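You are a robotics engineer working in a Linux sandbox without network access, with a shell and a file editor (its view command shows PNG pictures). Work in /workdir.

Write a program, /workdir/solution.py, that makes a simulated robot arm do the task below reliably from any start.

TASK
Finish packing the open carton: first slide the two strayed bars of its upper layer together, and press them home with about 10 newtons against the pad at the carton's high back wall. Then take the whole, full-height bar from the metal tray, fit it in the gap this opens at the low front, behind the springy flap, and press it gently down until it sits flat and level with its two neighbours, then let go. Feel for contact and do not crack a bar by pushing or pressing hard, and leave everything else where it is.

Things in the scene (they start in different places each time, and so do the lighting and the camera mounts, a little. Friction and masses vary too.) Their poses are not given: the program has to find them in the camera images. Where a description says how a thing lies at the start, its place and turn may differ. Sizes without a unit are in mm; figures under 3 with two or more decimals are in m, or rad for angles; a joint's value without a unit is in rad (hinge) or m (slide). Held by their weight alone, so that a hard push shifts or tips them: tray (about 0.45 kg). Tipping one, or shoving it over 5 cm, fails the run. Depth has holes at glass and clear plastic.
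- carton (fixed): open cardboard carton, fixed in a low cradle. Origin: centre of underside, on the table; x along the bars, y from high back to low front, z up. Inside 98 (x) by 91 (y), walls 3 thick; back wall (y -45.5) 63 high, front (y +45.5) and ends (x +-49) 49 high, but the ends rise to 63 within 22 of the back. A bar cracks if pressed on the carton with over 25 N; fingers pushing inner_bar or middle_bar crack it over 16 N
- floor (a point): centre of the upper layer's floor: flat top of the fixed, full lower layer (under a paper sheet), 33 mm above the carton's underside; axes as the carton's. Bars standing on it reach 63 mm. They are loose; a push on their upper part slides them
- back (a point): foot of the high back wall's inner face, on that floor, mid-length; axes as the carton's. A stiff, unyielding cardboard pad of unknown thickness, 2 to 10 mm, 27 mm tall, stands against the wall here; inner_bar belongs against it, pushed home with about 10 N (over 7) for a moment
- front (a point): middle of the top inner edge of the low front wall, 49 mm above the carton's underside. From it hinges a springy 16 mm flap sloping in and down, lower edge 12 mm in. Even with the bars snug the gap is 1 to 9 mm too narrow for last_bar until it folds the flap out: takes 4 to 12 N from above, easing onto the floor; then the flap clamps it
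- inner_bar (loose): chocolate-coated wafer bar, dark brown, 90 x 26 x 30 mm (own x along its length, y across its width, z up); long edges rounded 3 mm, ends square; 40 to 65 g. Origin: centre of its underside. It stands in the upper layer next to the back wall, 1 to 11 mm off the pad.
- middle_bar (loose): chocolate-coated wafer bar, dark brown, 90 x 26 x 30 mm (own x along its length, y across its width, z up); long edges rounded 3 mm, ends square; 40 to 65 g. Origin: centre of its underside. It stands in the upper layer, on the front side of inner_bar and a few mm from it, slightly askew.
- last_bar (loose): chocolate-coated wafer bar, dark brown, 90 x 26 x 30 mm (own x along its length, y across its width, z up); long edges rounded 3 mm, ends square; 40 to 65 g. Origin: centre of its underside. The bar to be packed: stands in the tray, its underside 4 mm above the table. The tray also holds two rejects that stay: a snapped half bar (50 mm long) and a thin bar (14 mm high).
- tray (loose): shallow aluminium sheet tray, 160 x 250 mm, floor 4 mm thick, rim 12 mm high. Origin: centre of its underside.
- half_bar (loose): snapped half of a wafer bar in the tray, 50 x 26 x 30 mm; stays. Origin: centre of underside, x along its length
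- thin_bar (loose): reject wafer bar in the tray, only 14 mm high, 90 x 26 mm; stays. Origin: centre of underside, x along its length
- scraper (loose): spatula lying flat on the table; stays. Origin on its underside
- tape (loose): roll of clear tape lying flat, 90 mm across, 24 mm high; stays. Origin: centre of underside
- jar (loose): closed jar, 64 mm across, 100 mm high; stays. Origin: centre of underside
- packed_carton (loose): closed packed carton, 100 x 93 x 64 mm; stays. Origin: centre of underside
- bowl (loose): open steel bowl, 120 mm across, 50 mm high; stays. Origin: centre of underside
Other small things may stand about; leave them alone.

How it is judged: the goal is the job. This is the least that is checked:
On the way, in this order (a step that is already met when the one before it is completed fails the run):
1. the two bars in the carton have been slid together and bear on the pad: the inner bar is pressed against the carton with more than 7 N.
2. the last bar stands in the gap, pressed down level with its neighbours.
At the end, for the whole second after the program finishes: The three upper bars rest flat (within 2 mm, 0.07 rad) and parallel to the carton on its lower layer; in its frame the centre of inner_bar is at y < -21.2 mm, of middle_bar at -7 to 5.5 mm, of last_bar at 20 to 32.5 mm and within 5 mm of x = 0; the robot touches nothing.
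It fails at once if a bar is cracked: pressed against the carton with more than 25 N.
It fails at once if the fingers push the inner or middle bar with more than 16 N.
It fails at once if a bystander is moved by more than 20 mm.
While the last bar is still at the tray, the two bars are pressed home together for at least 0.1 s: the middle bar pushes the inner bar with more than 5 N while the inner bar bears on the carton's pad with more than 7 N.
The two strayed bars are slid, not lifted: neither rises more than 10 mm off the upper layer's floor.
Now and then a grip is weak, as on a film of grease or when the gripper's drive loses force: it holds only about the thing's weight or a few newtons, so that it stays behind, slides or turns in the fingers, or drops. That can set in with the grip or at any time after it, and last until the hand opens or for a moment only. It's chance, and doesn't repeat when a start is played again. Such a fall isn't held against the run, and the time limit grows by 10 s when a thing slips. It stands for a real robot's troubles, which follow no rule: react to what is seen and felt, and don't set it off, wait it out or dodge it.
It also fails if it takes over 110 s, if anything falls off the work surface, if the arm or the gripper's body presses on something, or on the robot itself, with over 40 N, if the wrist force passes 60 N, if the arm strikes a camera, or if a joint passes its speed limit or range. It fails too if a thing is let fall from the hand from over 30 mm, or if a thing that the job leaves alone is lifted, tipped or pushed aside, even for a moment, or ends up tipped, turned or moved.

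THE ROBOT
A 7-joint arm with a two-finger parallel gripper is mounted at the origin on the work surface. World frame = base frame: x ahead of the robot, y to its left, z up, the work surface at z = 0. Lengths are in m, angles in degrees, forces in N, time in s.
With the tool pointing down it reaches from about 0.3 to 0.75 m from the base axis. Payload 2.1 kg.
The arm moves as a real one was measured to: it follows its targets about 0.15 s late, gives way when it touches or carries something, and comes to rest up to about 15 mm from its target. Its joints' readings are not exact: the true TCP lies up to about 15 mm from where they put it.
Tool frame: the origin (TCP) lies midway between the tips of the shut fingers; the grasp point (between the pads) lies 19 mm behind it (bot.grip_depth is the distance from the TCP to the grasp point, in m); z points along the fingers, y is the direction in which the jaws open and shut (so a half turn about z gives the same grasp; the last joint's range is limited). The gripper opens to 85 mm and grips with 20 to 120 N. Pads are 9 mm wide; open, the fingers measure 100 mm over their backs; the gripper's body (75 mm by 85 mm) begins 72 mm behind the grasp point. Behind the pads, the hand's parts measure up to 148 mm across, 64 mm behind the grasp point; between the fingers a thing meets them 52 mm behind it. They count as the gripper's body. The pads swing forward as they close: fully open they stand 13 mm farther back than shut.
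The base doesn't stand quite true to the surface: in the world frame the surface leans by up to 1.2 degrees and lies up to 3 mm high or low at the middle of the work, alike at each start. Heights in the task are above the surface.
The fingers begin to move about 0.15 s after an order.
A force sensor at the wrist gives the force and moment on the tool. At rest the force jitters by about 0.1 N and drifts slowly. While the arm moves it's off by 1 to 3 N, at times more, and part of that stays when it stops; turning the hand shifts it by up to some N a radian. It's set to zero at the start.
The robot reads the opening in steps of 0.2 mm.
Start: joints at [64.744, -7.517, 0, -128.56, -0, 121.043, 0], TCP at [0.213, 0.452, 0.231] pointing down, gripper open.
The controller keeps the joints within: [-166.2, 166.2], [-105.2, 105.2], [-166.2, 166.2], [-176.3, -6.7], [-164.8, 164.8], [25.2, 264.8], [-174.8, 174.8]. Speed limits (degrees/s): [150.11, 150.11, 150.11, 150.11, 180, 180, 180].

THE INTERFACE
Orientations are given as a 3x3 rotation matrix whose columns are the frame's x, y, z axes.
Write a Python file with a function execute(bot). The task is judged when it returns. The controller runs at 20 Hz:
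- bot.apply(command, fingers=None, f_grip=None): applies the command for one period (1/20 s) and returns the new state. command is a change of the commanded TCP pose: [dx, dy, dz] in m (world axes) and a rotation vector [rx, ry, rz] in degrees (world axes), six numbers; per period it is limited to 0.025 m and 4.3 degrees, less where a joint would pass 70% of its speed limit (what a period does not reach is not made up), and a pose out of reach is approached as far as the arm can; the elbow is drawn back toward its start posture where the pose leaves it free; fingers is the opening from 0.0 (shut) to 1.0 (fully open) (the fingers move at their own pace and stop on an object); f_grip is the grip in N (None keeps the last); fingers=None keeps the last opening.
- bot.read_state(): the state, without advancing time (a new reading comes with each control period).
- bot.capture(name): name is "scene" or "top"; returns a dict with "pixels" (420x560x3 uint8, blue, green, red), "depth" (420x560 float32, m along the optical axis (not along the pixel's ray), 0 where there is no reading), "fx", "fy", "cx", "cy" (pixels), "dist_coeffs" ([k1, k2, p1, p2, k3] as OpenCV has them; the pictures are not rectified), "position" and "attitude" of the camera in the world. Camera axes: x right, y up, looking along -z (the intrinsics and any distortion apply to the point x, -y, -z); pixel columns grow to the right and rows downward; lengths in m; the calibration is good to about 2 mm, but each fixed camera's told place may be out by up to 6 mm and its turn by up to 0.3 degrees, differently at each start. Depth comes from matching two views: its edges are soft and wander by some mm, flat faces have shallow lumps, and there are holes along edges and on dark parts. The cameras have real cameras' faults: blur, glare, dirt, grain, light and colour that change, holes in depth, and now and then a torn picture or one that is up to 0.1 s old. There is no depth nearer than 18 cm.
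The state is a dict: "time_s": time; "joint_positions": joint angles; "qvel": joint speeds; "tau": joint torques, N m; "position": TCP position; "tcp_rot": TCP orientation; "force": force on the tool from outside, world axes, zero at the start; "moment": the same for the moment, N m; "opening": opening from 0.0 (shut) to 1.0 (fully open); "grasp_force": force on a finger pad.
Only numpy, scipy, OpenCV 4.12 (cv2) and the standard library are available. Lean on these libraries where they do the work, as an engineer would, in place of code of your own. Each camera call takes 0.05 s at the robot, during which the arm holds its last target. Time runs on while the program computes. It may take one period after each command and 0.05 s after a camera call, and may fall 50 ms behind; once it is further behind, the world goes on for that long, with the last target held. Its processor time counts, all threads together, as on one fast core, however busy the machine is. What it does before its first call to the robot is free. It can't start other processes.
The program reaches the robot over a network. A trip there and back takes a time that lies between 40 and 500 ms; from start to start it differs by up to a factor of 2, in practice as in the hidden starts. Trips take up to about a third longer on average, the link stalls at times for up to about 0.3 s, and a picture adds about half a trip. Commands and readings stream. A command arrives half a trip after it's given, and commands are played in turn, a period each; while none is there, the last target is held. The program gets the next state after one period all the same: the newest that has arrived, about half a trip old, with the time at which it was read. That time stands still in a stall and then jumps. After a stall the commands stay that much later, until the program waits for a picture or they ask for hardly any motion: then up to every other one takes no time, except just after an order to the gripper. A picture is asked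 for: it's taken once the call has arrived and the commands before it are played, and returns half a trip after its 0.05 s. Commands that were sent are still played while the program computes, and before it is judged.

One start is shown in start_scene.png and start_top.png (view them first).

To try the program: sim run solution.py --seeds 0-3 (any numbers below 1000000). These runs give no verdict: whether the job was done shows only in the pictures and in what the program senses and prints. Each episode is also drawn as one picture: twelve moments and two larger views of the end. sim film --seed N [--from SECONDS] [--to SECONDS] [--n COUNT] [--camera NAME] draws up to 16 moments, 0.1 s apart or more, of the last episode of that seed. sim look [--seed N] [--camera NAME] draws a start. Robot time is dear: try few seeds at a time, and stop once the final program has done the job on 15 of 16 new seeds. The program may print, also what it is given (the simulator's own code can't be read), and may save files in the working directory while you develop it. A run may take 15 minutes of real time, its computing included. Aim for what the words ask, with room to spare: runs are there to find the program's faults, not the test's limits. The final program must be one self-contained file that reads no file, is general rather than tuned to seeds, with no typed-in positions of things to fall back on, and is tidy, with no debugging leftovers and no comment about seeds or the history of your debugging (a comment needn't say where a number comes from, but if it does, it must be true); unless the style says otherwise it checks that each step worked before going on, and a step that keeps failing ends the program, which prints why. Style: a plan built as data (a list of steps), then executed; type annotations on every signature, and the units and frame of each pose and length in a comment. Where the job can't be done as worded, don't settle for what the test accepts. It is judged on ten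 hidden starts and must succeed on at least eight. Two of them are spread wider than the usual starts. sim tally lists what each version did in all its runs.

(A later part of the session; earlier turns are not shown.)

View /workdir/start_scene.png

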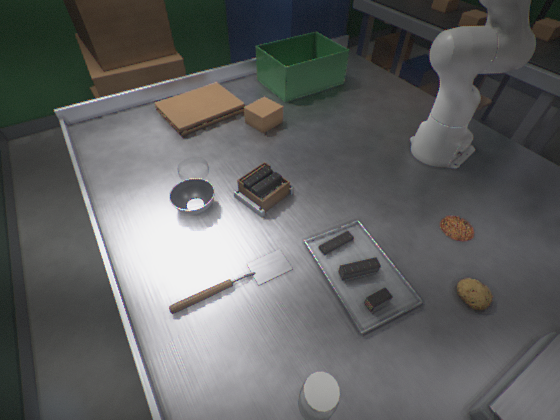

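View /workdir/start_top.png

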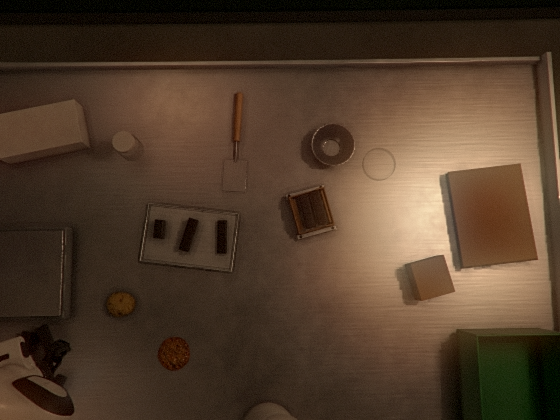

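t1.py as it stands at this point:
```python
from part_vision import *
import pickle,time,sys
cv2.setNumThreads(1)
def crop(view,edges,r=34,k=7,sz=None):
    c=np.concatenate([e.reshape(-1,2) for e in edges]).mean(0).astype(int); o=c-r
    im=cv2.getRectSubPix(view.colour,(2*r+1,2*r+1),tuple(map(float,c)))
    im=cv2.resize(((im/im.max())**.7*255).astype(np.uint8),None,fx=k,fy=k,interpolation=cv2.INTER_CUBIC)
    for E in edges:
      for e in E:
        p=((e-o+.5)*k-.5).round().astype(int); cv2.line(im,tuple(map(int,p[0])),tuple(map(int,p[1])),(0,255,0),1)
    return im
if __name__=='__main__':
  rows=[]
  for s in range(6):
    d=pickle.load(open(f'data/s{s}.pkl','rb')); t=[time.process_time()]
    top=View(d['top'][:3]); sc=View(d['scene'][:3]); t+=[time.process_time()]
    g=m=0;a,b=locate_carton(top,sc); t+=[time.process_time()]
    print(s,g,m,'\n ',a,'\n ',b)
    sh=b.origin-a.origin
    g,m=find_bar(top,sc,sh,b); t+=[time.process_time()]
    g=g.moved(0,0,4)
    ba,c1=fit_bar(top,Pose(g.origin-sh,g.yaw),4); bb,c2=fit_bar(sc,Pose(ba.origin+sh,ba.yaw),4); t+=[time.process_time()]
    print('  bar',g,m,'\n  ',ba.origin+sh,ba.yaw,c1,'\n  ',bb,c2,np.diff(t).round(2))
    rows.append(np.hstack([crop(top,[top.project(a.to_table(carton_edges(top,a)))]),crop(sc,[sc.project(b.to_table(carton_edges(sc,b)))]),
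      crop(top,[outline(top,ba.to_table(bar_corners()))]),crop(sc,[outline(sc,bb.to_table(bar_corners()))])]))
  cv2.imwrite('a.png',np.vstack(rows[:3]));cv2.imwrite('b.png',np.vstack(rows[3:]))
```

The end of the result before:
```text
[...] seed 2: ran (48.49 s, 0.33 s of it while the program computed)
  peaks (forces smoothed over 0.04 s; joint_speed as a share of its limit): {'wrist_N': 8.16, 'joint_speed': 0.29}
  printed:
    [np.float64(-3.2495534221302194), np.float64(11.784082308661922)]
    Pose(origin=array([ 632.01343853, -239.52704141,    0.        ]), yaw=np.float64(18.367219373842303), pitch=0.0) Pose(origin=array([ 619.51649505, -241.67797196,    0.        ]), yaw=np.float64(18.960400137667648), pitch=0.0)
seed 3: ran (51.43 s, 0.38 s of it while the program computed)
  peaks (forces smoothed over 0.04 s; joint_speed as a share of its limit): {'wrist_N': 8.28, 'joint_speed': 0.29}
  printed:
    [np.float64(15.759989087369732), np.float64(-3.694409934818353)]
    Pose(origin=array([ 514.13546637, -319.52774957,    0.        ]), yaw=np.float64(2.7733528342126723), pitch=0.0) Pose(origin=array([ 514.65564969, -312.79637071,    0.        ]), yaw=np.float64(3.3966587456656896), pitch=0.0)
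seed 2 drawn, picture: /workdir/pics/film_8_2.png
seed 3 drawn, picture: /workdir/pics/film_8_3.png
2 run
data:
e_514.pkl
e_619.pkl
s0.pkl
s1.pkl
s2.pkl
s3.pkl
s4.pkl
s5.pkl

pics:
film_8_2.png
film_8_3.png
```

```bash
cd /workdir; cat > plot.py <<'E'
import numpy as np, cv2
def plot(panels,t,fn,tags=None,W=1900,H=230):
    ims=[]
    for name,Y in panels:
        im=np.full((H,W,3),255,np.uint8); Y=np.asarray(Y).reshape(len(t),-1); lo,hi=Y.min(),Y.max()+1e-6
        X=(50+(t-t[0])/(t[-1]-t[0])*(W-60)).astype(int); fy=lambda y:(H-10-(y-lo)/(hi-lo)*(H-25))
        st=10**np.floor(np.log10((hi-lo)/2)); st*= 1 if (hi-lo)/st<10 else 2
        for g in np.arange(np.ceil(lo/st)*st,hi,st): cv2.line(im,(50,int(fy(g))),(W,int(fy(g))),(220,)*3); cv2.putText(im,f'{g:.4g}',(0,int(fy(g))+4),0,.4,(0,0,0))
        for g in range(int(t[0])+1,int(t[-1])+1):
            x=int(50+(g-t[0])/(t[-1]-t[0])*(W-60)); cv2.line(im,(x,0),(x,H),(235,)*3)
            if g%2==0: cv2.putText(im,str(g),(x,H-1),0,.35,(0,0,0))
        for k in range(Y.shape[1]): cv2.polylines(im,[np.c_[X,fy(Y[:,k])].astype(np.int32)],False,[(0,0,255),(0,160,0),(255,0,0),(0,0,0)][k],1,cv2.LINE_AA)
        if tags:
            for i in range(1,len(t)):
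                if tags[i]!=tags[i-1]: cv2.putText(im,tags[i][:14],(X[i],24),0,.4,(120,0,120)); cv2.line(im,(X[i],0),(X[i],H),(200,150,200))
        cv2.putText(im,name,(55,12),0,.5,(0,0,0)); ims.append(im)
    cv2.imwrite(fn,np.vstack(ims))
E
cat > t2.py <<'E'
from t1 import *; from plot import plot
rows=[]
for f,o in(('619','a'),('514','b')):
    d=pickle.load(open(f'data/e_{f}.pkl','rb')); L=d['log']; g=lambda k:np.array([l[k] for l in L]); Rc=d['Rc']
    t=g('time_s'); p=(g('position')*1000-d['o'])@Rc; c=(g('cmd')-d['o'])@Rc
    r=Rotation.from_matrix(Rc.T@g('tcp_rot')@np.diag([1,-1,-1])).as_rotvec(degrees=True)
    plot([('pos',np.clip(p,-100,120)),('pos-cmd',np.clip(p-c,-15,15)),('F',g('force')@Rc),('rot',np.clip(r,-2,2)),('M',g('moment')@Rc)],t,o+'.png',list(g('tag')))
    sc=View(d['sh']); b=Pose(*d['b']); row=[]
    for sh,tp,s in d['pics']:
        v=View(sh,sc.table); P=b.to_table((s['position']*1000-d['o'])@Rc); print((s['position']*1000-d['o'])@Rc)
        row.append(crop(v,[v.project(np.array([[P,P+[0,0,37]]]))],r=40,k=6))
    rows.append(np.hstack(row))
cv2.imwrite('c.png',np.vstack(rows))
E
python3 t2.py
```

View /workdir/a.png

View /workdir/b.png

View /workdir/c.png

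View /workdir/pics/film_8_2.png

```text
[ 0.45842301 89.58432546 79.61834554]
[ 3.62278533 -2.66408548 87.22237496]
[-2.05530351 80.73514489 38.40154373]
[-78.82369444  24.18598605  33.83115687]
[ 0.55136718 89.74433323 79.71285255]
[ 4.31854319 -2.44338096 86.921892  ]
[-1.1438812  79.20798022 39.17007394]
[-82.56475447  28.5077041   38.82925819]
```

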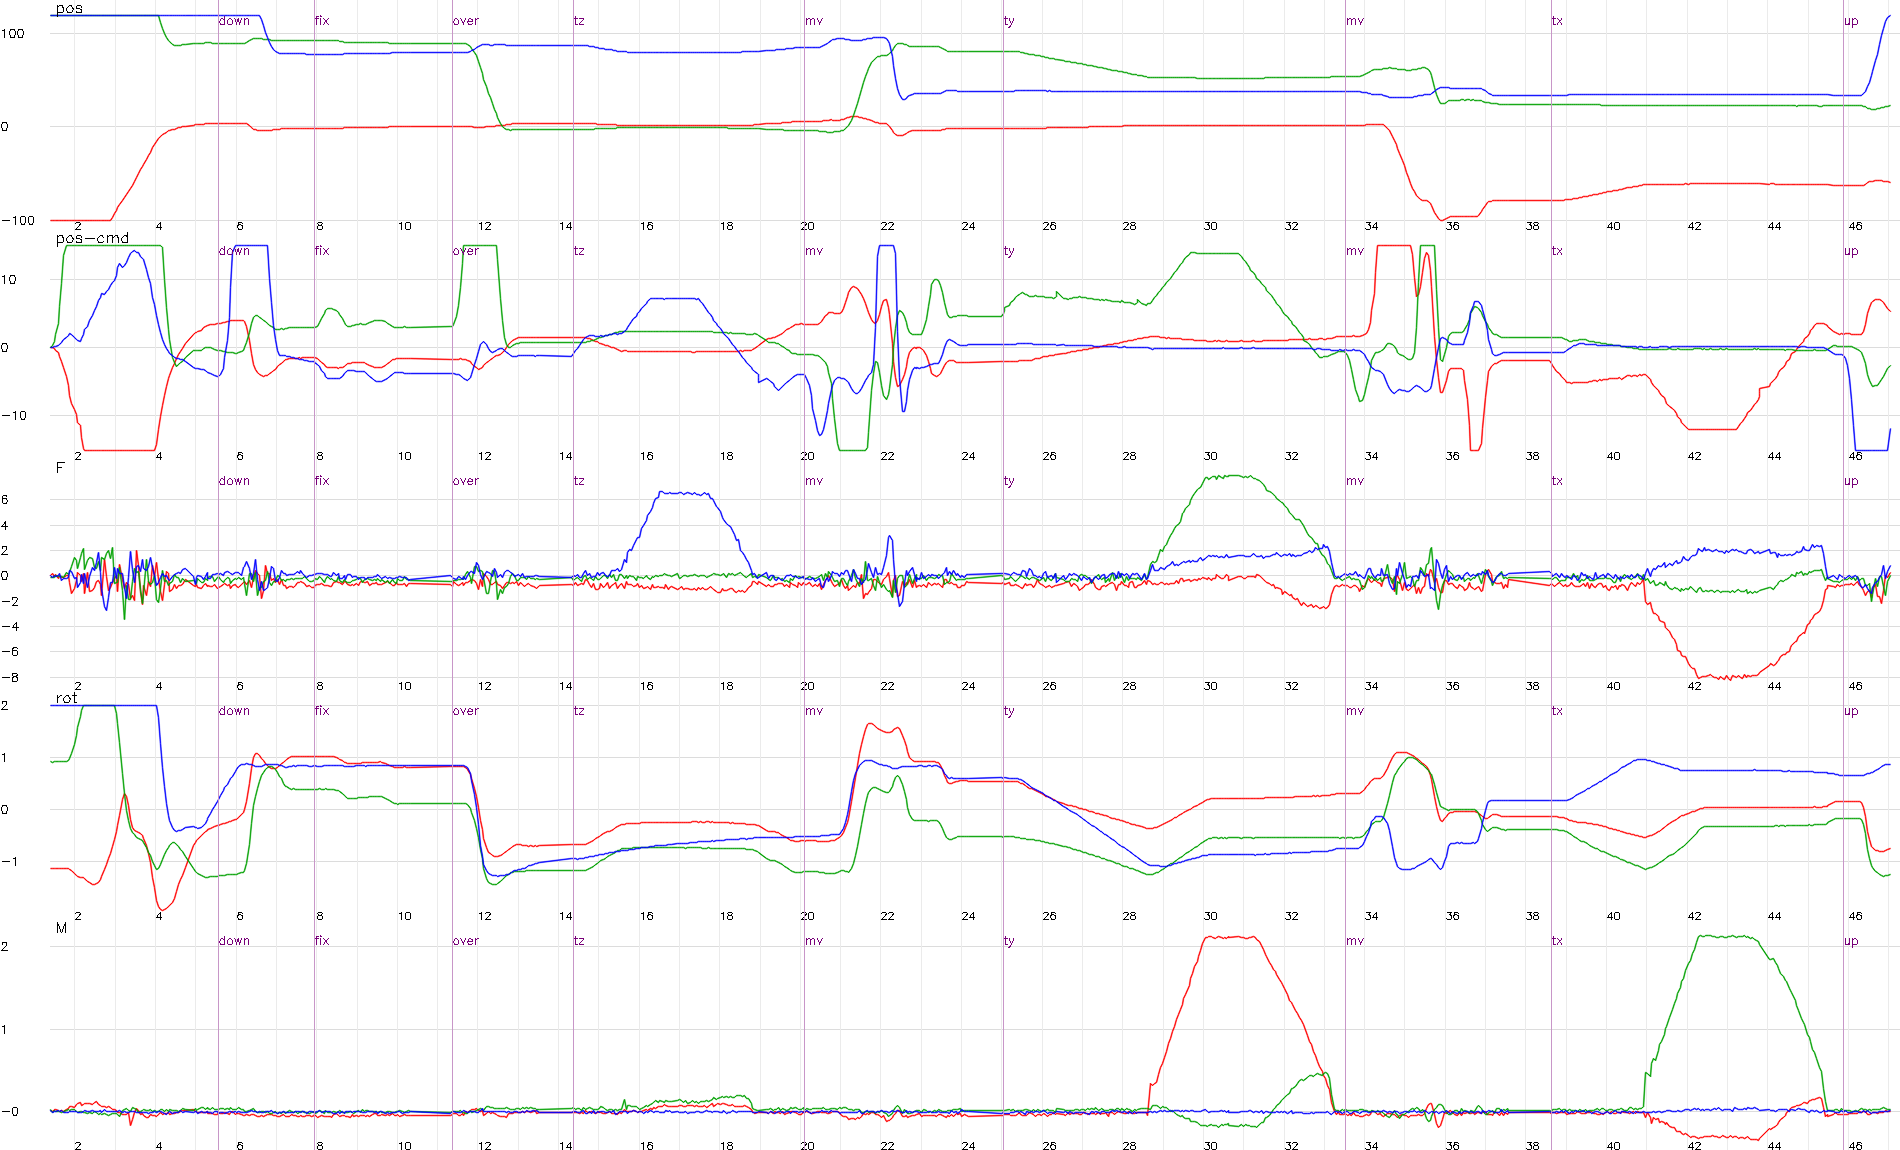

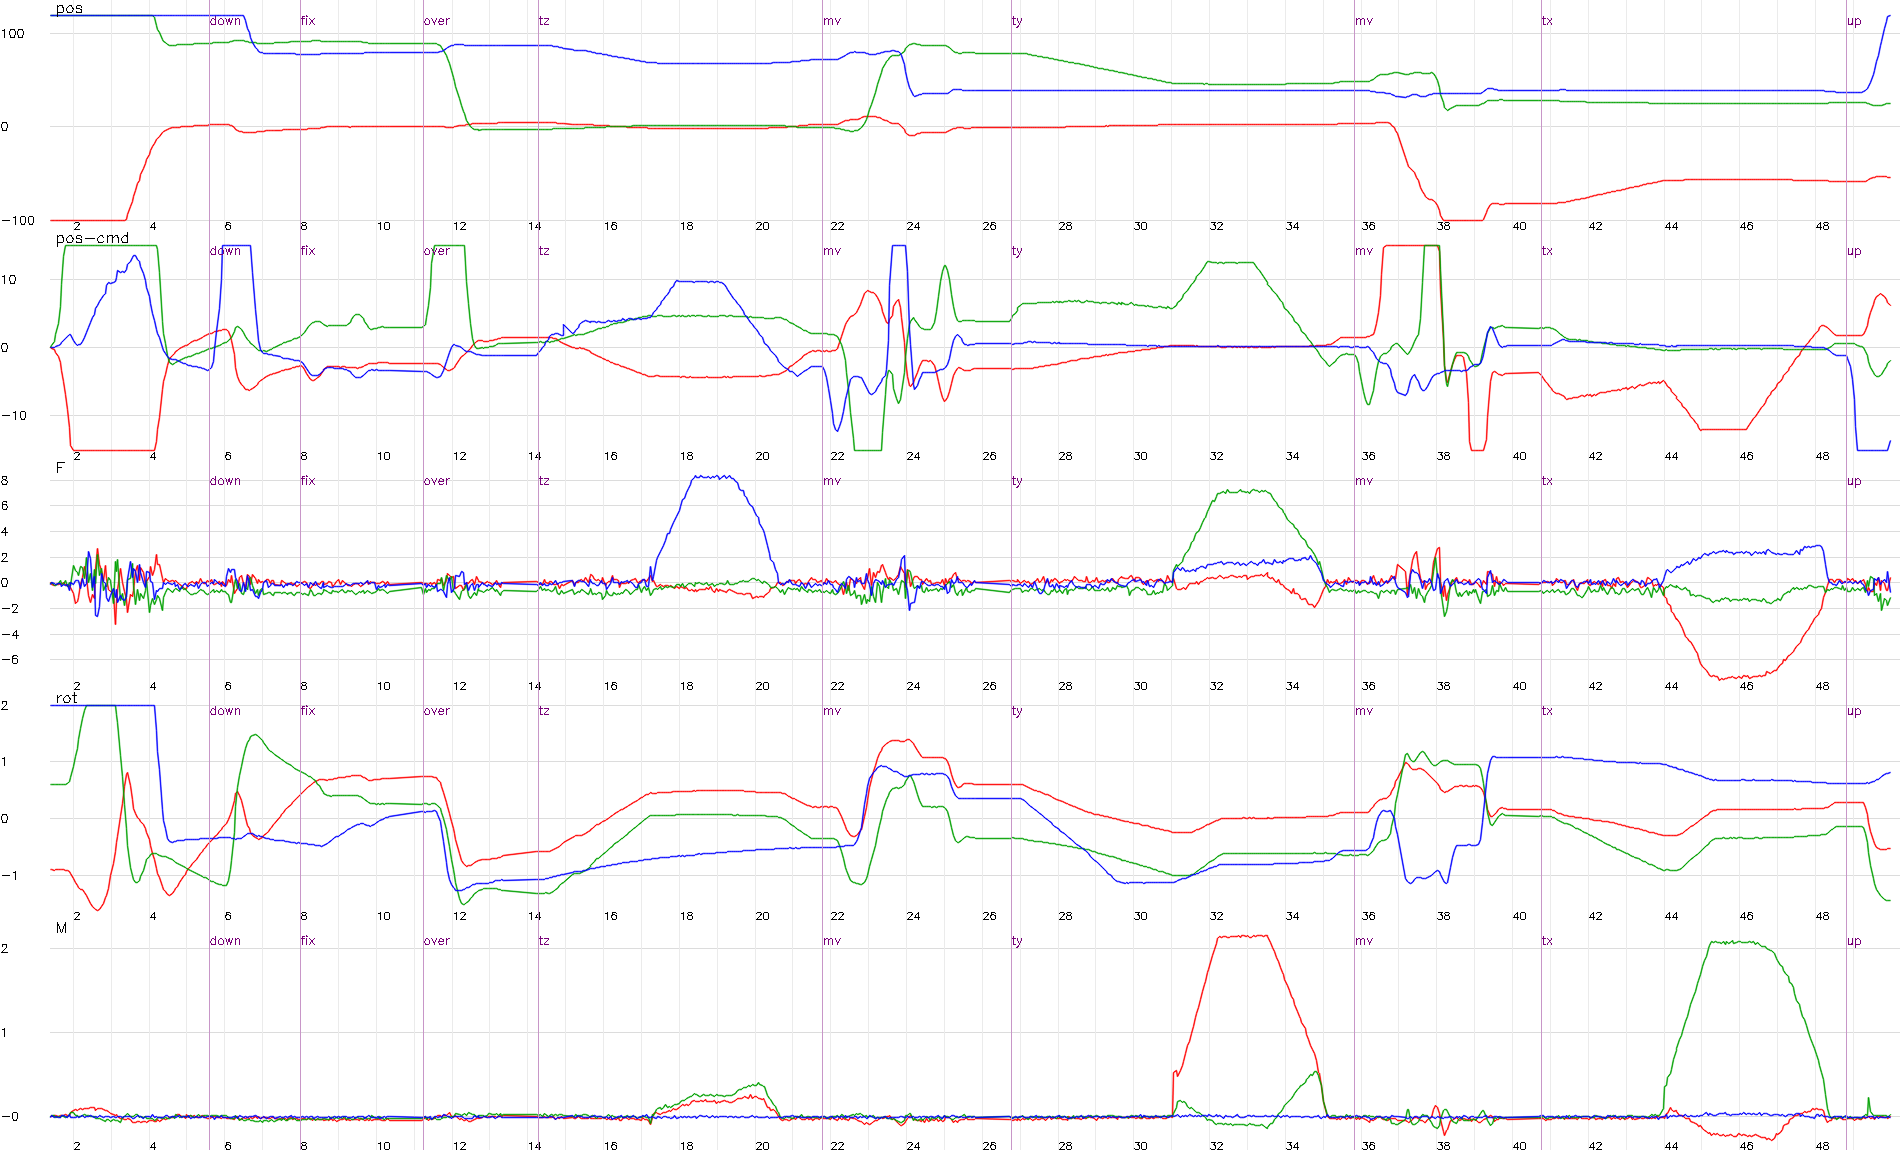

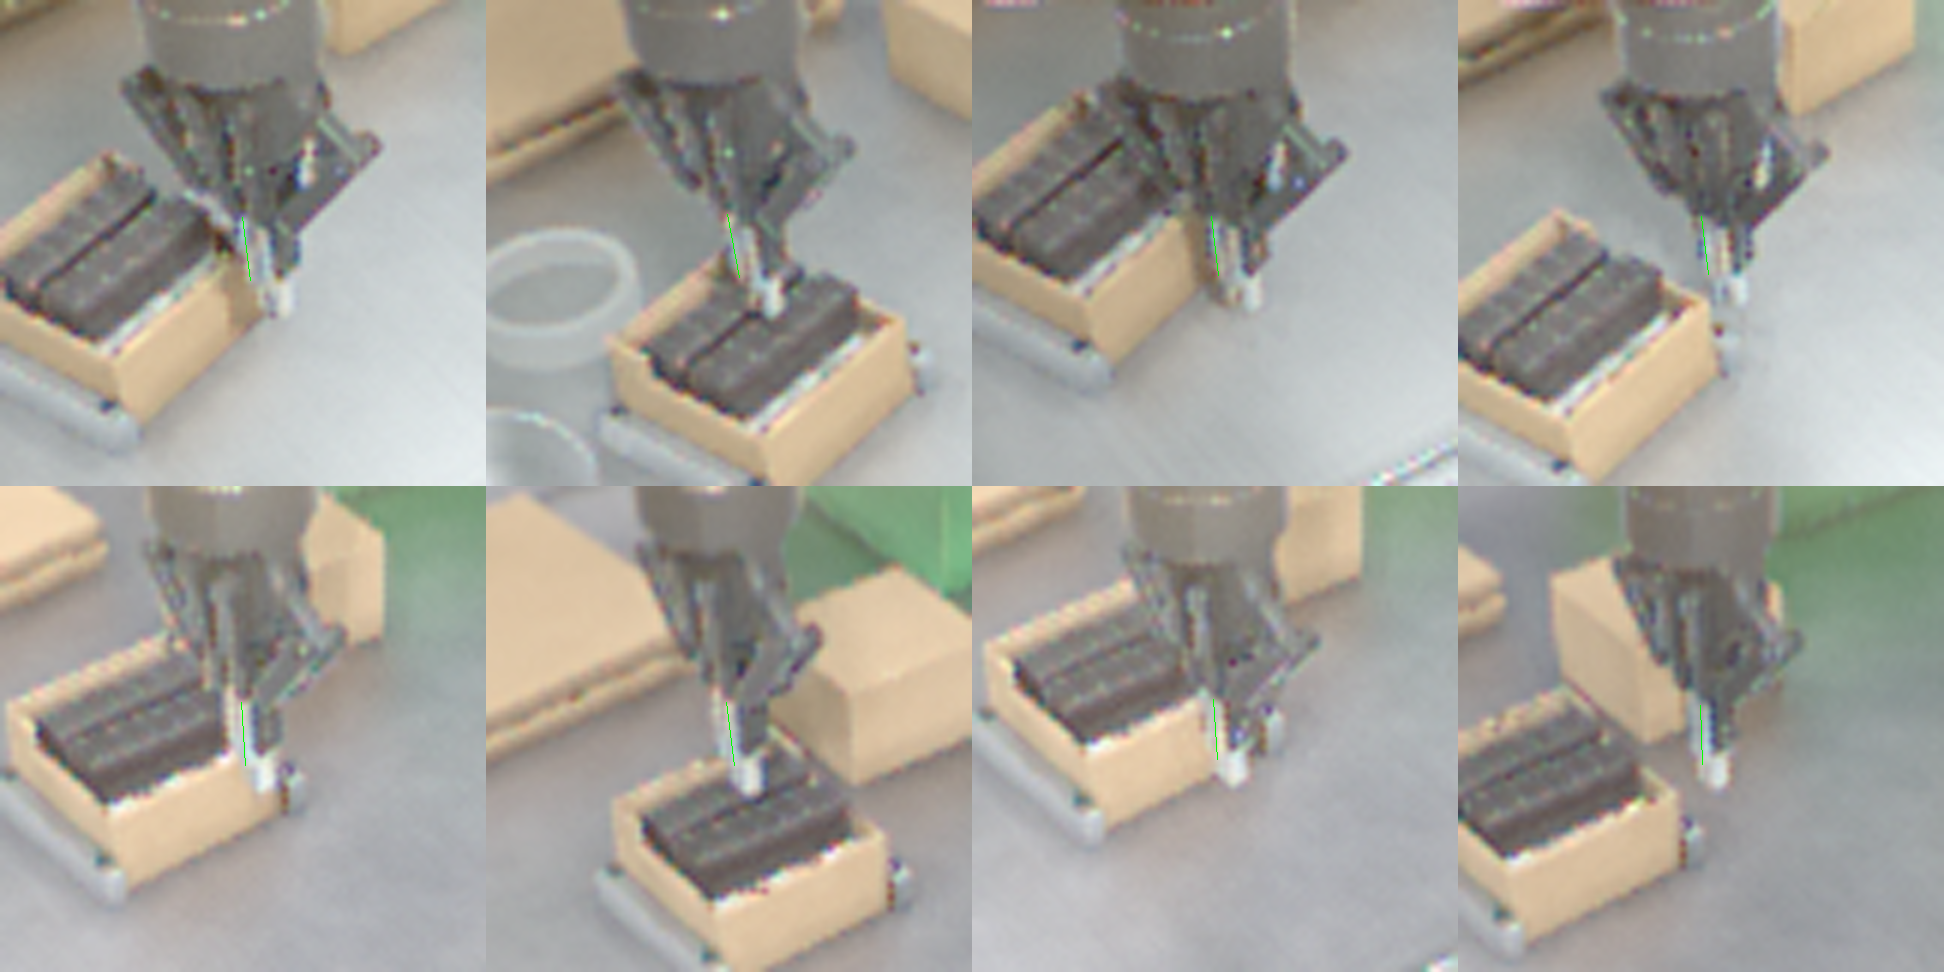

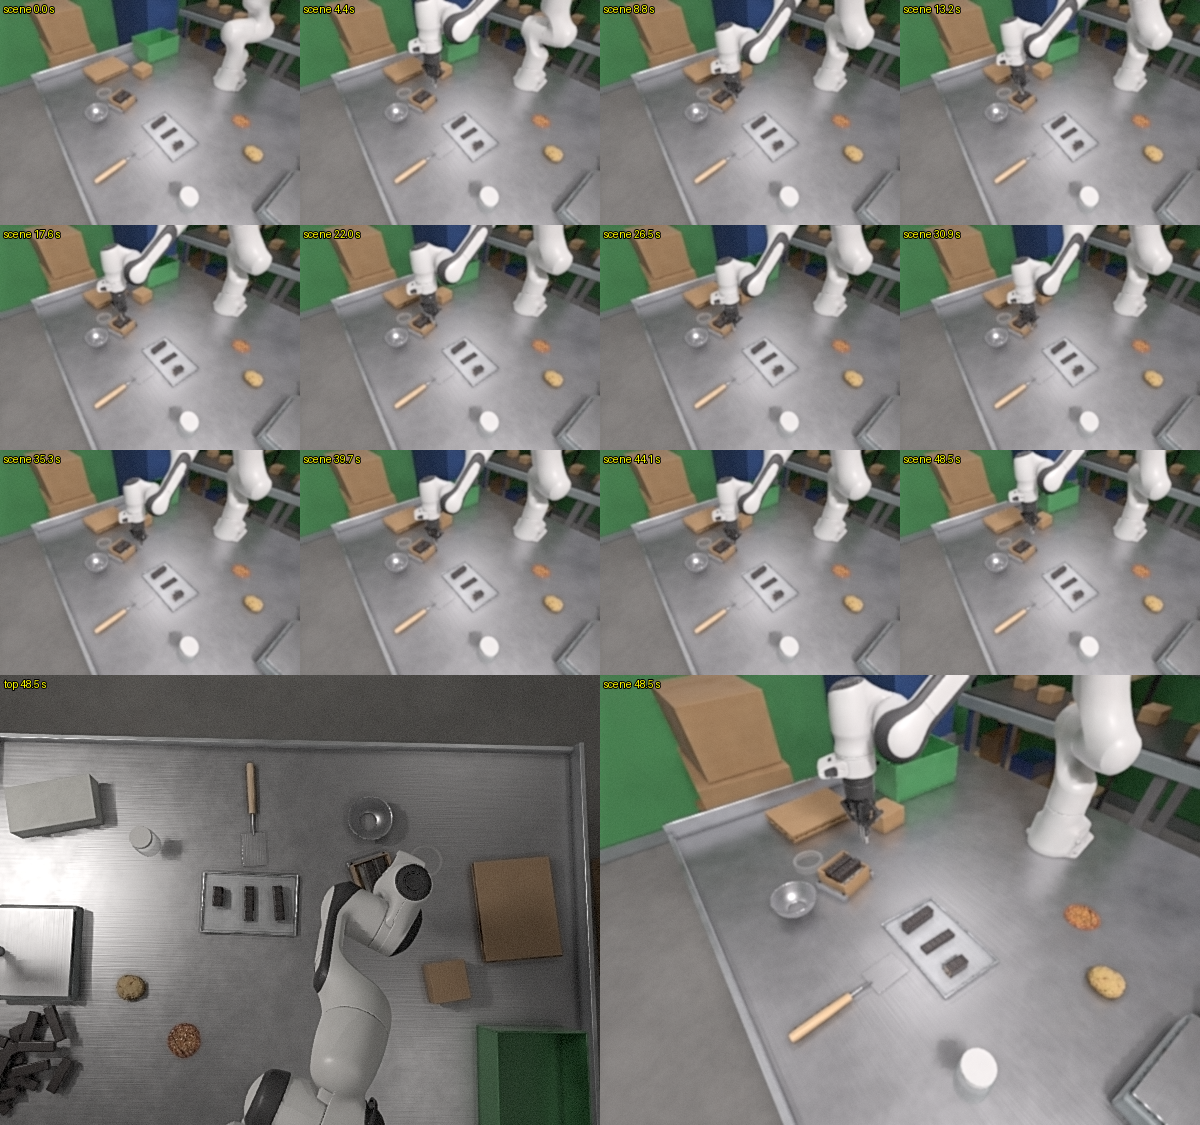

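```bash
cd /workdir; cat > part_arm.py <<'E'


# ---------------------------------------------------------------- the arm
PERIOD = 0.05  # s
FULL_OPENING = 85.0  # mm
TIP_HALF_X, TIP_HALF_Y = 4.5, 7.5  # mm, half the size of the shut fingertips, across and along the jaws' travel
GRIP_FORCE = 40.0  # N
KNOCK = 12.0  # N, felt in free motion this means a collision
DOWN = np.array([0.0, 0.0, -1.0])  # table frame
POINT_DOWN = np.diag([1.0, -1.0, -1.0])  # the tool's axes at zero roll, pitch and yaw


class Arm:
    """Moves the fingertips in the table frame, trimming away the arm's friction and sag.

    A pose here is [x, y, z (mm), roll, pitch, yaw (degrees)] in the table frame, as the joints tell it.
    """

    TRIM_GAIN = 1.8  # 1/s
    TRIM_LIMIT = np.array([18.0, 18.0, 18.0, 2.5, 2.5, 2.5])  # mm and degrees
    LAG = (4, 11)  # periods; the readings should show the arm where it was sent between this long ago

    def __init__(self, bot: Any, axes: Array, origin: Array) -> None:
        """axes and origin (mm) place the table frame in the world frame."""
        self.bot, self.axes, self.origin = bot, axes, origin
        self.forces: list[Array] = []  # N, table frame
        self.fresh = True
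        self.read(bot.read_state())
        self.target = self.pose.copy()
        self.sent = self.pose.copy()
        self.trim = np.zeros(6)
        self.recent = [self.target] * self.LAG[1]
        self.jaws = FULL_OPENING  # mm, as ordered
        self.holding = False

    def read(self, state: dict) -> None:
        """Takes in a state of the robot."""
        attitude = Rotation.from_matrix(self.axes.T @ state["tcp_rot"] @ POINT_DOWN)
        self.tip = self.axes.T @ (1000 * np.asarray(state["position"]) - self.origin)  # mm
        self.pose = np.r_[self.tip, attitude.as_euler("xyz", degrees=True)]
        self.opening = FULL_OPENING * state["opening"]  # mm
        self.moment = self.axes.T @ state["moment"]  # N m
        self.time = state["time_s"]
        self.forces.append(self.axes.T @ state["force"])

    def force(self, periods: int = 2) -> Array:
        """Force on the tool (N, table frame), averaged over the last periods."""
        return np.mean(self.forces[-periods:], axis=0)

    def tick(self, target: Array, yielding: Sequence[Array] = ()) -> None:
        """One period toward a pose; errors along the yielding directions (table frame) are not trimmed."""
        self.target = target
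        self.recent = self.recent[1:] + [target]
        due = np.array(self.recent[:-self.LAG[0]])
        error = np.clip(self.pose, due.min(0), due.max(0)) - self.pose
        for direction in yielding:
            error[:3] -= direction * (direction @ error[:3])
        if self.fresh:
            self.trim += self.TRIM_GAIN * PERIOD * np.clip(error, -4, 4)
            self.trim = np.clip(self.trim, -self.TRIM_LIMIT, self.TRIM_LIMIT)
        order = target + self.trim
        old, new = (Rotation.from_euler("xyz", pose[3:], degrees=True) for pose in (self.sent, order))
        command = np.r_[self.axes @ (order - self.sent)[:3] / 1000,
                        self.axes @ (new * old.inv()).as_rotvec(degrees=True)]
        self.sent = order
        before = self.time
        self.read(self.bot.apply(command, self.jaws / FULL_OPENING, GRIP_FORCE))
        self.fresh = self.time > before

    def wait(self, seconds: float, yielding: Sequence[Array] = ()) -> None:
        """Holds the target."""
        for _ in range(round(seconds / PERIOD)):
            self.tick(self.target, yielding)

    def check_grip(self) -> None:
        """Fails once a held bar has left the fingers."""
        if self.holding and self.opening < BAR_WIDTH - 2 * BAR_ROUNDING:
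            self.holding = False
            raise Failure("the bar slipped out of the fingers")

    def move(self, point: Array, yaw: float | None = None, speed: float = 120.0, within: float | None = None) -> None:
        """Moves straight to a point (mm) and yaw (degrees) at a mean speed (mm/s); settles if within (mm) is given."""
        start = self.target
        end = np.r_[point, 0.0, 0.0, start[5] if yaw is None else yaw]
        distance = np.linalg.norm((end - start)[:3])
        seconds = max(distance / speed, np.sqrt(distance / 150), abs(end - start)[3:].max() / 35, PERIOD)
        rest = self.force(6)
        for u in np.linspace(0, 1, int(seconds / PERIOD) + 2)[1:]:
            self.tick(start + (end - start) * u * u * (3 - 2 * u))
            self.check_grip()
            if np.linalg.norm(self.force(4) - rest) > KNOCK:
                self.relax()
                raise Failure("the hand knocked against something")
        if within is not None:
            self.settle(within)

    def settle(self, within: float) -> None:
        """Waits until the fingertips rest within a distance (mm) of the target."""
        good = 0
        for _ in range(round(4.0 / PERIOD)):
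            self.tick(self.target)
            self.check_grip()
            error = abs(self.pose - self.target)
            good = good + 1 if error[:3].max() < within and error[3:].max() < 0.6 * within else 0
            if good >= 4:
                return
        if np.linalg.norm(self.tip - self.target[:3]) > within + 3:
            raise Failure(f"the arm stays {np.round(self.tip - self.target[:3], 1)} mm from its target")

    def relax(self) -> None:
        """Takes the target back to where the fingertips are, which unloads a contact."""
        self.target = np.r_[self.tip, self.target[3:]]
        self.recent = [self.target] * self.LAG[1]

    def advance(self, direction: Array, speed: float, yielding: Sequence[Array]) -> None:
        """One period along a direction at a speed (mm/s); stands still while the readings stall."""
        self.tick(self.target + np.r_[direction, 0, 0, 0] * speed * PERIOD * self.fresh, yielding)

    def feel(self, direction: Array, travel: float, speed: float = 12.0, force: float = 2.5) -> Array:
        """Moves up to travel (mm) along a direction until it meets a force (N); returns the fingertips' place (mm)."""
        rest, start = self.force(4), self.tip
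        while (rest - self.force(3)) @ direction < force:
            if (self.target[:3] - start) @ direction > travel + 10 or np.linalg.norm(self.force() - rest) > KNOCK:
                self.relax()
                raise Failure("the expected contact was not felt")
            self.advance(direction, speed, [direction])
        contact = self.tip
        self.relax()
        return contact

    def press(self, direction: Array, force: float, travel: float, speed: float, hold: float,
              yielding: Sequence[Array] = (), enough: Callable[[float], bool] | None = None) -> float:
        """Pushes along a direction until a force (N) has stood for hold (s), or travel (mm) is used up.

        It also ends once enough(force felt) has been true that long. Returns the force felt (N).
        """
        rest, start, held, deadline = self.force(6), self.tip, 0.0, self.time + travel / speed + 8
        while True:
            felt = float((rest - self.force(3)) @ direction)
            done = felt > force - 0.8 or (enough is not None and enough(felt))
            held = held + PERIOD * self.fresh if done else 0.0
            if held > hold or (self.tip - start) @ direction > travel or self.time > deadline:
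                return felt
            pace = np.clip(1.4 * (force - felt), -speed, 0.0 if done else speed)  # mm/s
            self.advance(direction, pace, [direction, *yielding] if felt > 1.5 else [direction])

    def set_jaws(self, opening: float) -> None:
        """Orders an opening (mm) and waits until the fingers have stopped."""
        self.jaws = opening
        seen = [self.opening]
        for _ in range(round(3.0 / PERIOD)):
            self.tick(self.target)
            if self.fresh:
                seen.append(self.opening)
            if abs(self.opening - opening) < 1.5:
                return
            if len(seen) > 4 and np.ptp(seen[-4:]) < 0.3 and abs(seen[-1] - seen[0]) > 2:
                return
E
cat > part_task.py <<'E'


GRIP_DEPTH = 10.0

@dataclass
class Job:
    bot: Any
    arm: Arm = None
    seen: Pose = None
    felt: Pose = None
    bar: Pose = None
    face: float = 0.0

def look(bot, name, count, table=None):
    return View([bot.capture(name) for _ in range(count)], table)

def level(yaw):
    return (yaw + 90) % 180 - 90

def survey(job):
    top, scene = look(job.bot, "top", 3), look(job.bot, "scene", 3)
    above, aslant = locate_carton(top, scene)
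    job.top, job.scene = top, scene
    job.seen = Pose(aslant.origin, (above.yaw + aslant.yaw) / 2)
    shift = aslant.origin - above.origin
    g, m = find_bar(top, scene, shift, job.seen)
    g = g.moved(0, 0, 4)
    ba, c1 = fit_bar(top, Pose(g.origin - shift, g.yaw), 4)
    bb, c2 = fit_bar(scene, Pose(ba.origin + shift, ba.yaw), 4)
    job.bar = Pose((bb.origin + ba.origin + shift) / 2, (ba.yaw + bb.yaw) / 2)
    axes = Rotation.from_matrix([top.table[0], scene.table[0]]).mean().as_matrix()
    job.arm = Arm(job.bot, axes, (top.table[1] + scene.table[1]) / 2)
    job.felt = Pose((above.origin + aslant.origin) / 2, job.seen.yaw)
    print(above, aslant, job.bar, m)

def axis(pose, x, y):
    return turn(pose.yaw) @ [x, y, 0]

def feel_height(job):
    arm, c = job.arm, job.felt
    arm.jaws = 0
    arm.move(c.to_table([0, -6, 150]), level(c.yaw), speed=250)
    arm.move(c.to_table([0, -6, BAR_TOP + 26]), within=3)
    p = c.to_local(arm.feel(DOWN, 50))
    job.felt = c.moved(0, 0, p[2] - BAR_TOP); print(p)

def feel_front(job):
    arm, c = job.arm, job.felt
    arm.move(c.to_table([0, -6, BAR_TOP + 14]))
    arm.move(c.to_table([0, 80, BAR_TOP + 14]))
    arm.move(c.to_table([0, 80, LOW_RIM - 8]), within=3)
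    p = c.to_local(arm.feel(axis(c, 0, -1), 48, 15))
    job.felt = c.moved(0, p[1] - INSIDE_Y - WALL - TIP_HALF_Y); print(p)

def push(job):
    arm, c = job.arm, job.felt
    arm.move(c.to_table([0, 61, LOW_RIM - 8]))
    arm.move(c.to_table([0, 61, LOW_RIM + 4]), within=1.5)
    arm.move(c.to_table([0, 45, LOW_RIM + 4]), speed=25)
    f = arm.press(axis(c, 0, -1), 10.3, 45, 9, 0.4, [DOWN, axis(c, 1, 0)])
    p = c.to_local(arm.tip); job.face = p[1] - TIP_HALF_Y
    arm.relax(); print(f, p, job.face)

def feel_end(job):
    arm, c = job.arm, job.felt
    y = job.face + TIP_HALF_Y + 4
    arm.move(c.to_table([0, y, LOW_RIM + 4]))
    arm.move(c.to_table([18, y, LOW_RIM - 4]), speed=30, within=2)
    p = c.to_local(arm.feel(axis(c, 1, 0), 50, 15))
    job.felt = c = c.moved(p[0] - INSIDE_X + TIP_HALF_X, 0); print(p)
    arm.move(c.to_table([36, y, LOW_RIM - 2]))
    arm.move(c.to_table([36, y + 2, 90]))

def pick(job):
    arm = job.arm
    b = Pose(job.bar.origin + job.felt.origin - job.seen.origin, level(job.bar.yaw))
    arm.move(np.r_[b.origin[:2], arm.target[2]], b.yaw, speed=200)
    arm.move(b.to_table([0, 0, BAR_HEIGHT + 14]), within=2)
    p = b.to_local(arm.feel(DOWN, 30)); print(p)
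    b = b.moved(0, 0, p[2] - BAR_HEIGHT)
    arm.move(b.to_table([0, 0, BAR_HEIGHT + 6]))
    arm.wait(0.2)
    arm.set_jaws(54)
    arm.move(b.to_table([0, 0, BAR_HEIGHT - GRIP_DEPTH]), speed=30, within=1.0)
    arm.set_jaws(0)
    print(arm.opening, b.to_local(arm.tip), arm.force())
    arm.holding = True
    arm.move(b.to_table([0, 0, 75]), speed=60)

def inspect(job):
    arm, c = job.arm, job.felt
    arm.move(c.to_table([0, 125, 80]), level(c.yaw), speed=120, within=2)
    tip = arm.tip
    view = look(job.bot, "scene", 2, job.scene.table)
    arm.wait(PERIOD)
    g = Pose(arm.tip - c.origin + job.seen.origin + [0, 0, GRIP_DEPTH - BAR_HEIGHT], job.seen.yaw + arm.pose[5] - arm.target[5])
    corners = bar_corners()
    p, contrast = fit_edges(-np.sqrt(view.grey), lambda p: outline(view, g.moved(p[0], 0, p[1], 0, p[2]).to_table(corners)), (2, 2, 3), 7)
    print(p, contrast, arm.tip - tip)
    job.held = p
    job.dbg = (view, g.moved(p[0], 0, p[1], 0, p[2]))

def insert(job):
    arm, c = job.arm, job.felt
    x, y = -job.held[0], job.face + 14
    arm.move(c.to_table([x, 125, 92]))
    arm.move(c.to_table([x, y + 1, 92]), speed=100, within=1.5)
    arm.move(c.to_table([x, y + 1, 75]), speed=20, within=0.8)
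    if DEV:
        p = c.to_local(arm.feel(axis(c, 0, -1), 10, 6, 2)); print('bar face', p[1] - 13 - job.face)
        arm.move(c.to_table([x, p[1] + 1, 75]), within=1)
        y = p[1] + 1
        arm.move(c.to_table([x, y, 66.5]), speed=10, within=1)
        a = c.to_local(arm.feel(axis(c, 1, 0), 12, 5, 2)); b = c.to_local(arm.feel(axis(c, -1, 0), 15, 5, 2))
        print('ends', a[0] - x, b[0] - x)
        arm.move(c.to_table([(a[0] + b[0]) / 2, y, 67]), within=1)
    f = arm.press(DOWN, 4, 15, 7, 0.2, [axis(c, 0, 1), axis(c, 1, 0)])
    print(f, c.to_local(arm.tip), arm.moment)
    arm.relax(); arm.wait(0.3, [DOWN])
    arm.holding = False
    arm.set_jaws(38)
    arm.move(c.to_table([x, y, 88]), speed=40)

def seat(job):
    arm, c = job.arm, job.felt
    y = job.face + 13.5
    arm.move(c.to_table([0, y, 88]))
    arm.set_jaws(0); arm.settle(1.5)
    f = arm.press(DOWN, 15, 30, 7, 0.4, [axis(c, 0, 1), axis(c, 1, 0)], lambda f: f > 8 and c.to_local(arm.tip)[2] < BAR_TOP + 0.7)
    print(f, c.to_local(arm.tip))
    arm.relax()
    arm.move(c.to_table([0, y, 130]))
    arm.move(c.to_table([-120, y, 200]))
    arm.wait(.3)
    look(job.bot, 'scene', 2); look(job.bot, 'top', 2)

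DEV = True
PLAN = [survey, feel_height, feel_front, push, feel_end, pick, inspect, insert, seat]

def execute(bot):
    global JOB
    JOB = job = Job(bot)
    for s in PLAN:
        print(s.__name__, round(bot.read_state()['time_s'], 1)); bot.tag = s.__name__
        s(job)
E
cat > dev_tail.py <<'E'

import pickle, traceback
np.set_printoptions(precision=2, suppress=True)
_execute = execute
class Spy:
    def __init__(s, bot): s.b=bot; s.log=[]; s.shots=[]; s.tag=''; s.grip_depth=bot.grip_depth
    def read_state(s): return s.b.read_state()
    def capture(s,n):
        c=s.b.capture(n); s.shots.append((n,s.tag,len(s.log),c)); return c
    def apply(s,*a):
        st=s.b.apply(*a); s.log.append(dict(st,tag=s.tag,target=JOB.arm.target,trim=JOB.arm.trim.copy())); return st
def execute(bot):
    spy=Spy(bot)
    try: _execute(spy)
    except Exception: print(traceback.format_exc()[-500:])
    j=JOB; name=f'data/r_{int(j.seen.origin[0])}_{int(j.seen.origin[1])}.pkl'; print(name)
    ex={}
    if hasattr(j,'dbg'): ex['held']=(j.dbg[1].origin,j.dbg[1].yaw,j.dbg[1].pitch)
    pickle.dump(dict(ex,log=spy.log,shots=spy.shots,axes=j.arm.axes,origin=j.arm.origin,felt=(j.felt.origin,j.felt.yaw),seen=(j.seen.origin,j.seen.yaw),table=j.scene.table),open(name,'wb'))
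E
cat > t3.py <<'E'
from t1 import *; from plot import plot
d=pickle.load(open(sys.argv[1],'rb')); L=d['log']
if len(sys.argv)>2: L=[l for l in L if float(sys.argv[2])<=l['time_s']<=float(sys.argv[3])]
g=lambda k:np.array([l[k] for l in L]); c=Pose(*d['felt']); R=d['axes']@turn(c.yaw)
p=c.to_local((g('position')*1000-d['origin'])@d['axes']); tg=c.to_local(g('target')[:,:3])
r=Rotation.from_matrix(d['axes'].T@g('tcp_rot')@np.diag([1,-1,-1])).as_euler('xyz',degrees=True)-g('target')[:,3:]
plot([('pos',np.clip(p,-10,100)),('pos-target',np.clip(p-tg,-6,6)),('F',g('force')@R),('rot',np.clip(r,-1.5,1.5)),('open,grasp',np.c_[g('opening')*85,g('grasp_force')])],g('time_s'),'a.png',list(g('tag')))
E
cat part_vision.py part_arm.py part_task.py dev_tail.py > dev.py; sim run dev.py --seeds 0-1
```

```text
seed 0: ran (41.68 s, 0.59 s of it while the program computed)
  peaks (forces smoothed over 0.04 s; joint_speed as a share of its limit): {'wrist_N': 9.86, 'joint_speed': 0.37}
  printed:
    survey 0.0
    [np.float64(10.108830807656659), np.float64(-3.9036437724442408)]
    Pose(origin=array([460.45, -89.63,   0.  ]), yaw=np.float64(19.31952580868348), pitch=0.0) Pose(origin=array([450.32, -91.86,   0.  ]), yaw=np.float64(19.613350695458802), pitch=0.0) Pose(origin=array([436.42, 136.34,   4.  ]), yaw=np.float64(-8.574527741176732), pitch=0.0) 0.30863049626350403
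    feel_height 2.6
    [ 0.34 -7.81 65.16]
    feel_front 10.4
    [ 3.19 49.66 40.48]
    push 15.8
    2.1882754711132133 [-0.28 17.33 52.85] 9.832571975434558
    feel_end 22.3
    [48.7 18.3 44.2]
    pick 28.4
    [ 1.4   0.63 29.28]
     "/workdir/dev.py", line 536, in pick
        arm.move(b.to_table([0, 0, BAR_HEIGHT - GRIP_DEPTH]), speed=30, within=1.0)
        ~~~~~~~~^^^^^^^^^^^^^^^^^^^^^^^^^^^^^^^^^^^^^^^^^^^^^^^^^^^^^^^^^^^^^^^^^^^
      File "/workdir/dev.py", line 389, in move
        self.settle(within)
        ~~~~~~~~~~~^^^^^^^^
      File "/workdir/dev.py", line 402, in settle
        raise Failure(f"the arm stays {np.round(self.tip - self.target[:3], 1)} mm from its target")
    program.Failure: the arm stays [ 4.2  0.9 -1.6] mm from its target
    
    data/r_450_-91.pkl
seed 1: ran (85.29 s, 0.59 s of it while the program computed)
  peaks (forces smoothed over 0.04 s; joint_speed as a share of its limit): {'wrist_N': 10.7, 'joint_speed': 0.37}
  printed:
    survey 0.0
    [np.float64(16.510410627183944), np.float64(-15.980959516577954)]
    Pose(origin=array([530.23, -56.76,   0.  ]), yaw=np.float64(11.450539905142573), pitch=0.0) Pose(origin=array([535.87, -65.24,   0.  ]), yaw=np.float64(12.248026927749503), pitch=0.0) Pose(origin=array([509.09, 273.89,   4.  ]), yaw=np.float64(-23.316528709985988), pitch=0.0) 0.30296337604522705
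    feel_height 2.2
    [-0.96 -5.93 70.84]
    feel_front 9.5
    [ 3.43 44.3  40.08]
    push 14.8
    10.217513626134517 [ 0.41 22.41 52.62] 14.91288870269845
    feel_end 23.3
    [49.48 25.9  44.87]
    pick 28.9
    [-2.4  -2.01 28.7 ]
    23.296370023419204 [ 1.04  1.41 19.43] [-3.19  0.38  2.03]
    inspect 41.6
    [ 1.37  3.79 -0.16] 1.1710244569418589 [-1.38  0.47 -0.41]
    insert 47.5
    bar face 0.496156861139081
    ends 6.603537805609568 4.782603164414726
    3.4996560634668223 [ 3.09 29.06 63.19] [-0.6  -0.23 -0.01]
    seat 73.4
    10.605346525884752 [ 0.37 27.58 62.56]
    data/r_535_-65.pkl
seed 0 drawn, picture: /workdir/pics/film_10_0.png
seed 1 drawn, picture: /workdir/pics/film_10_1.png
2 run
```

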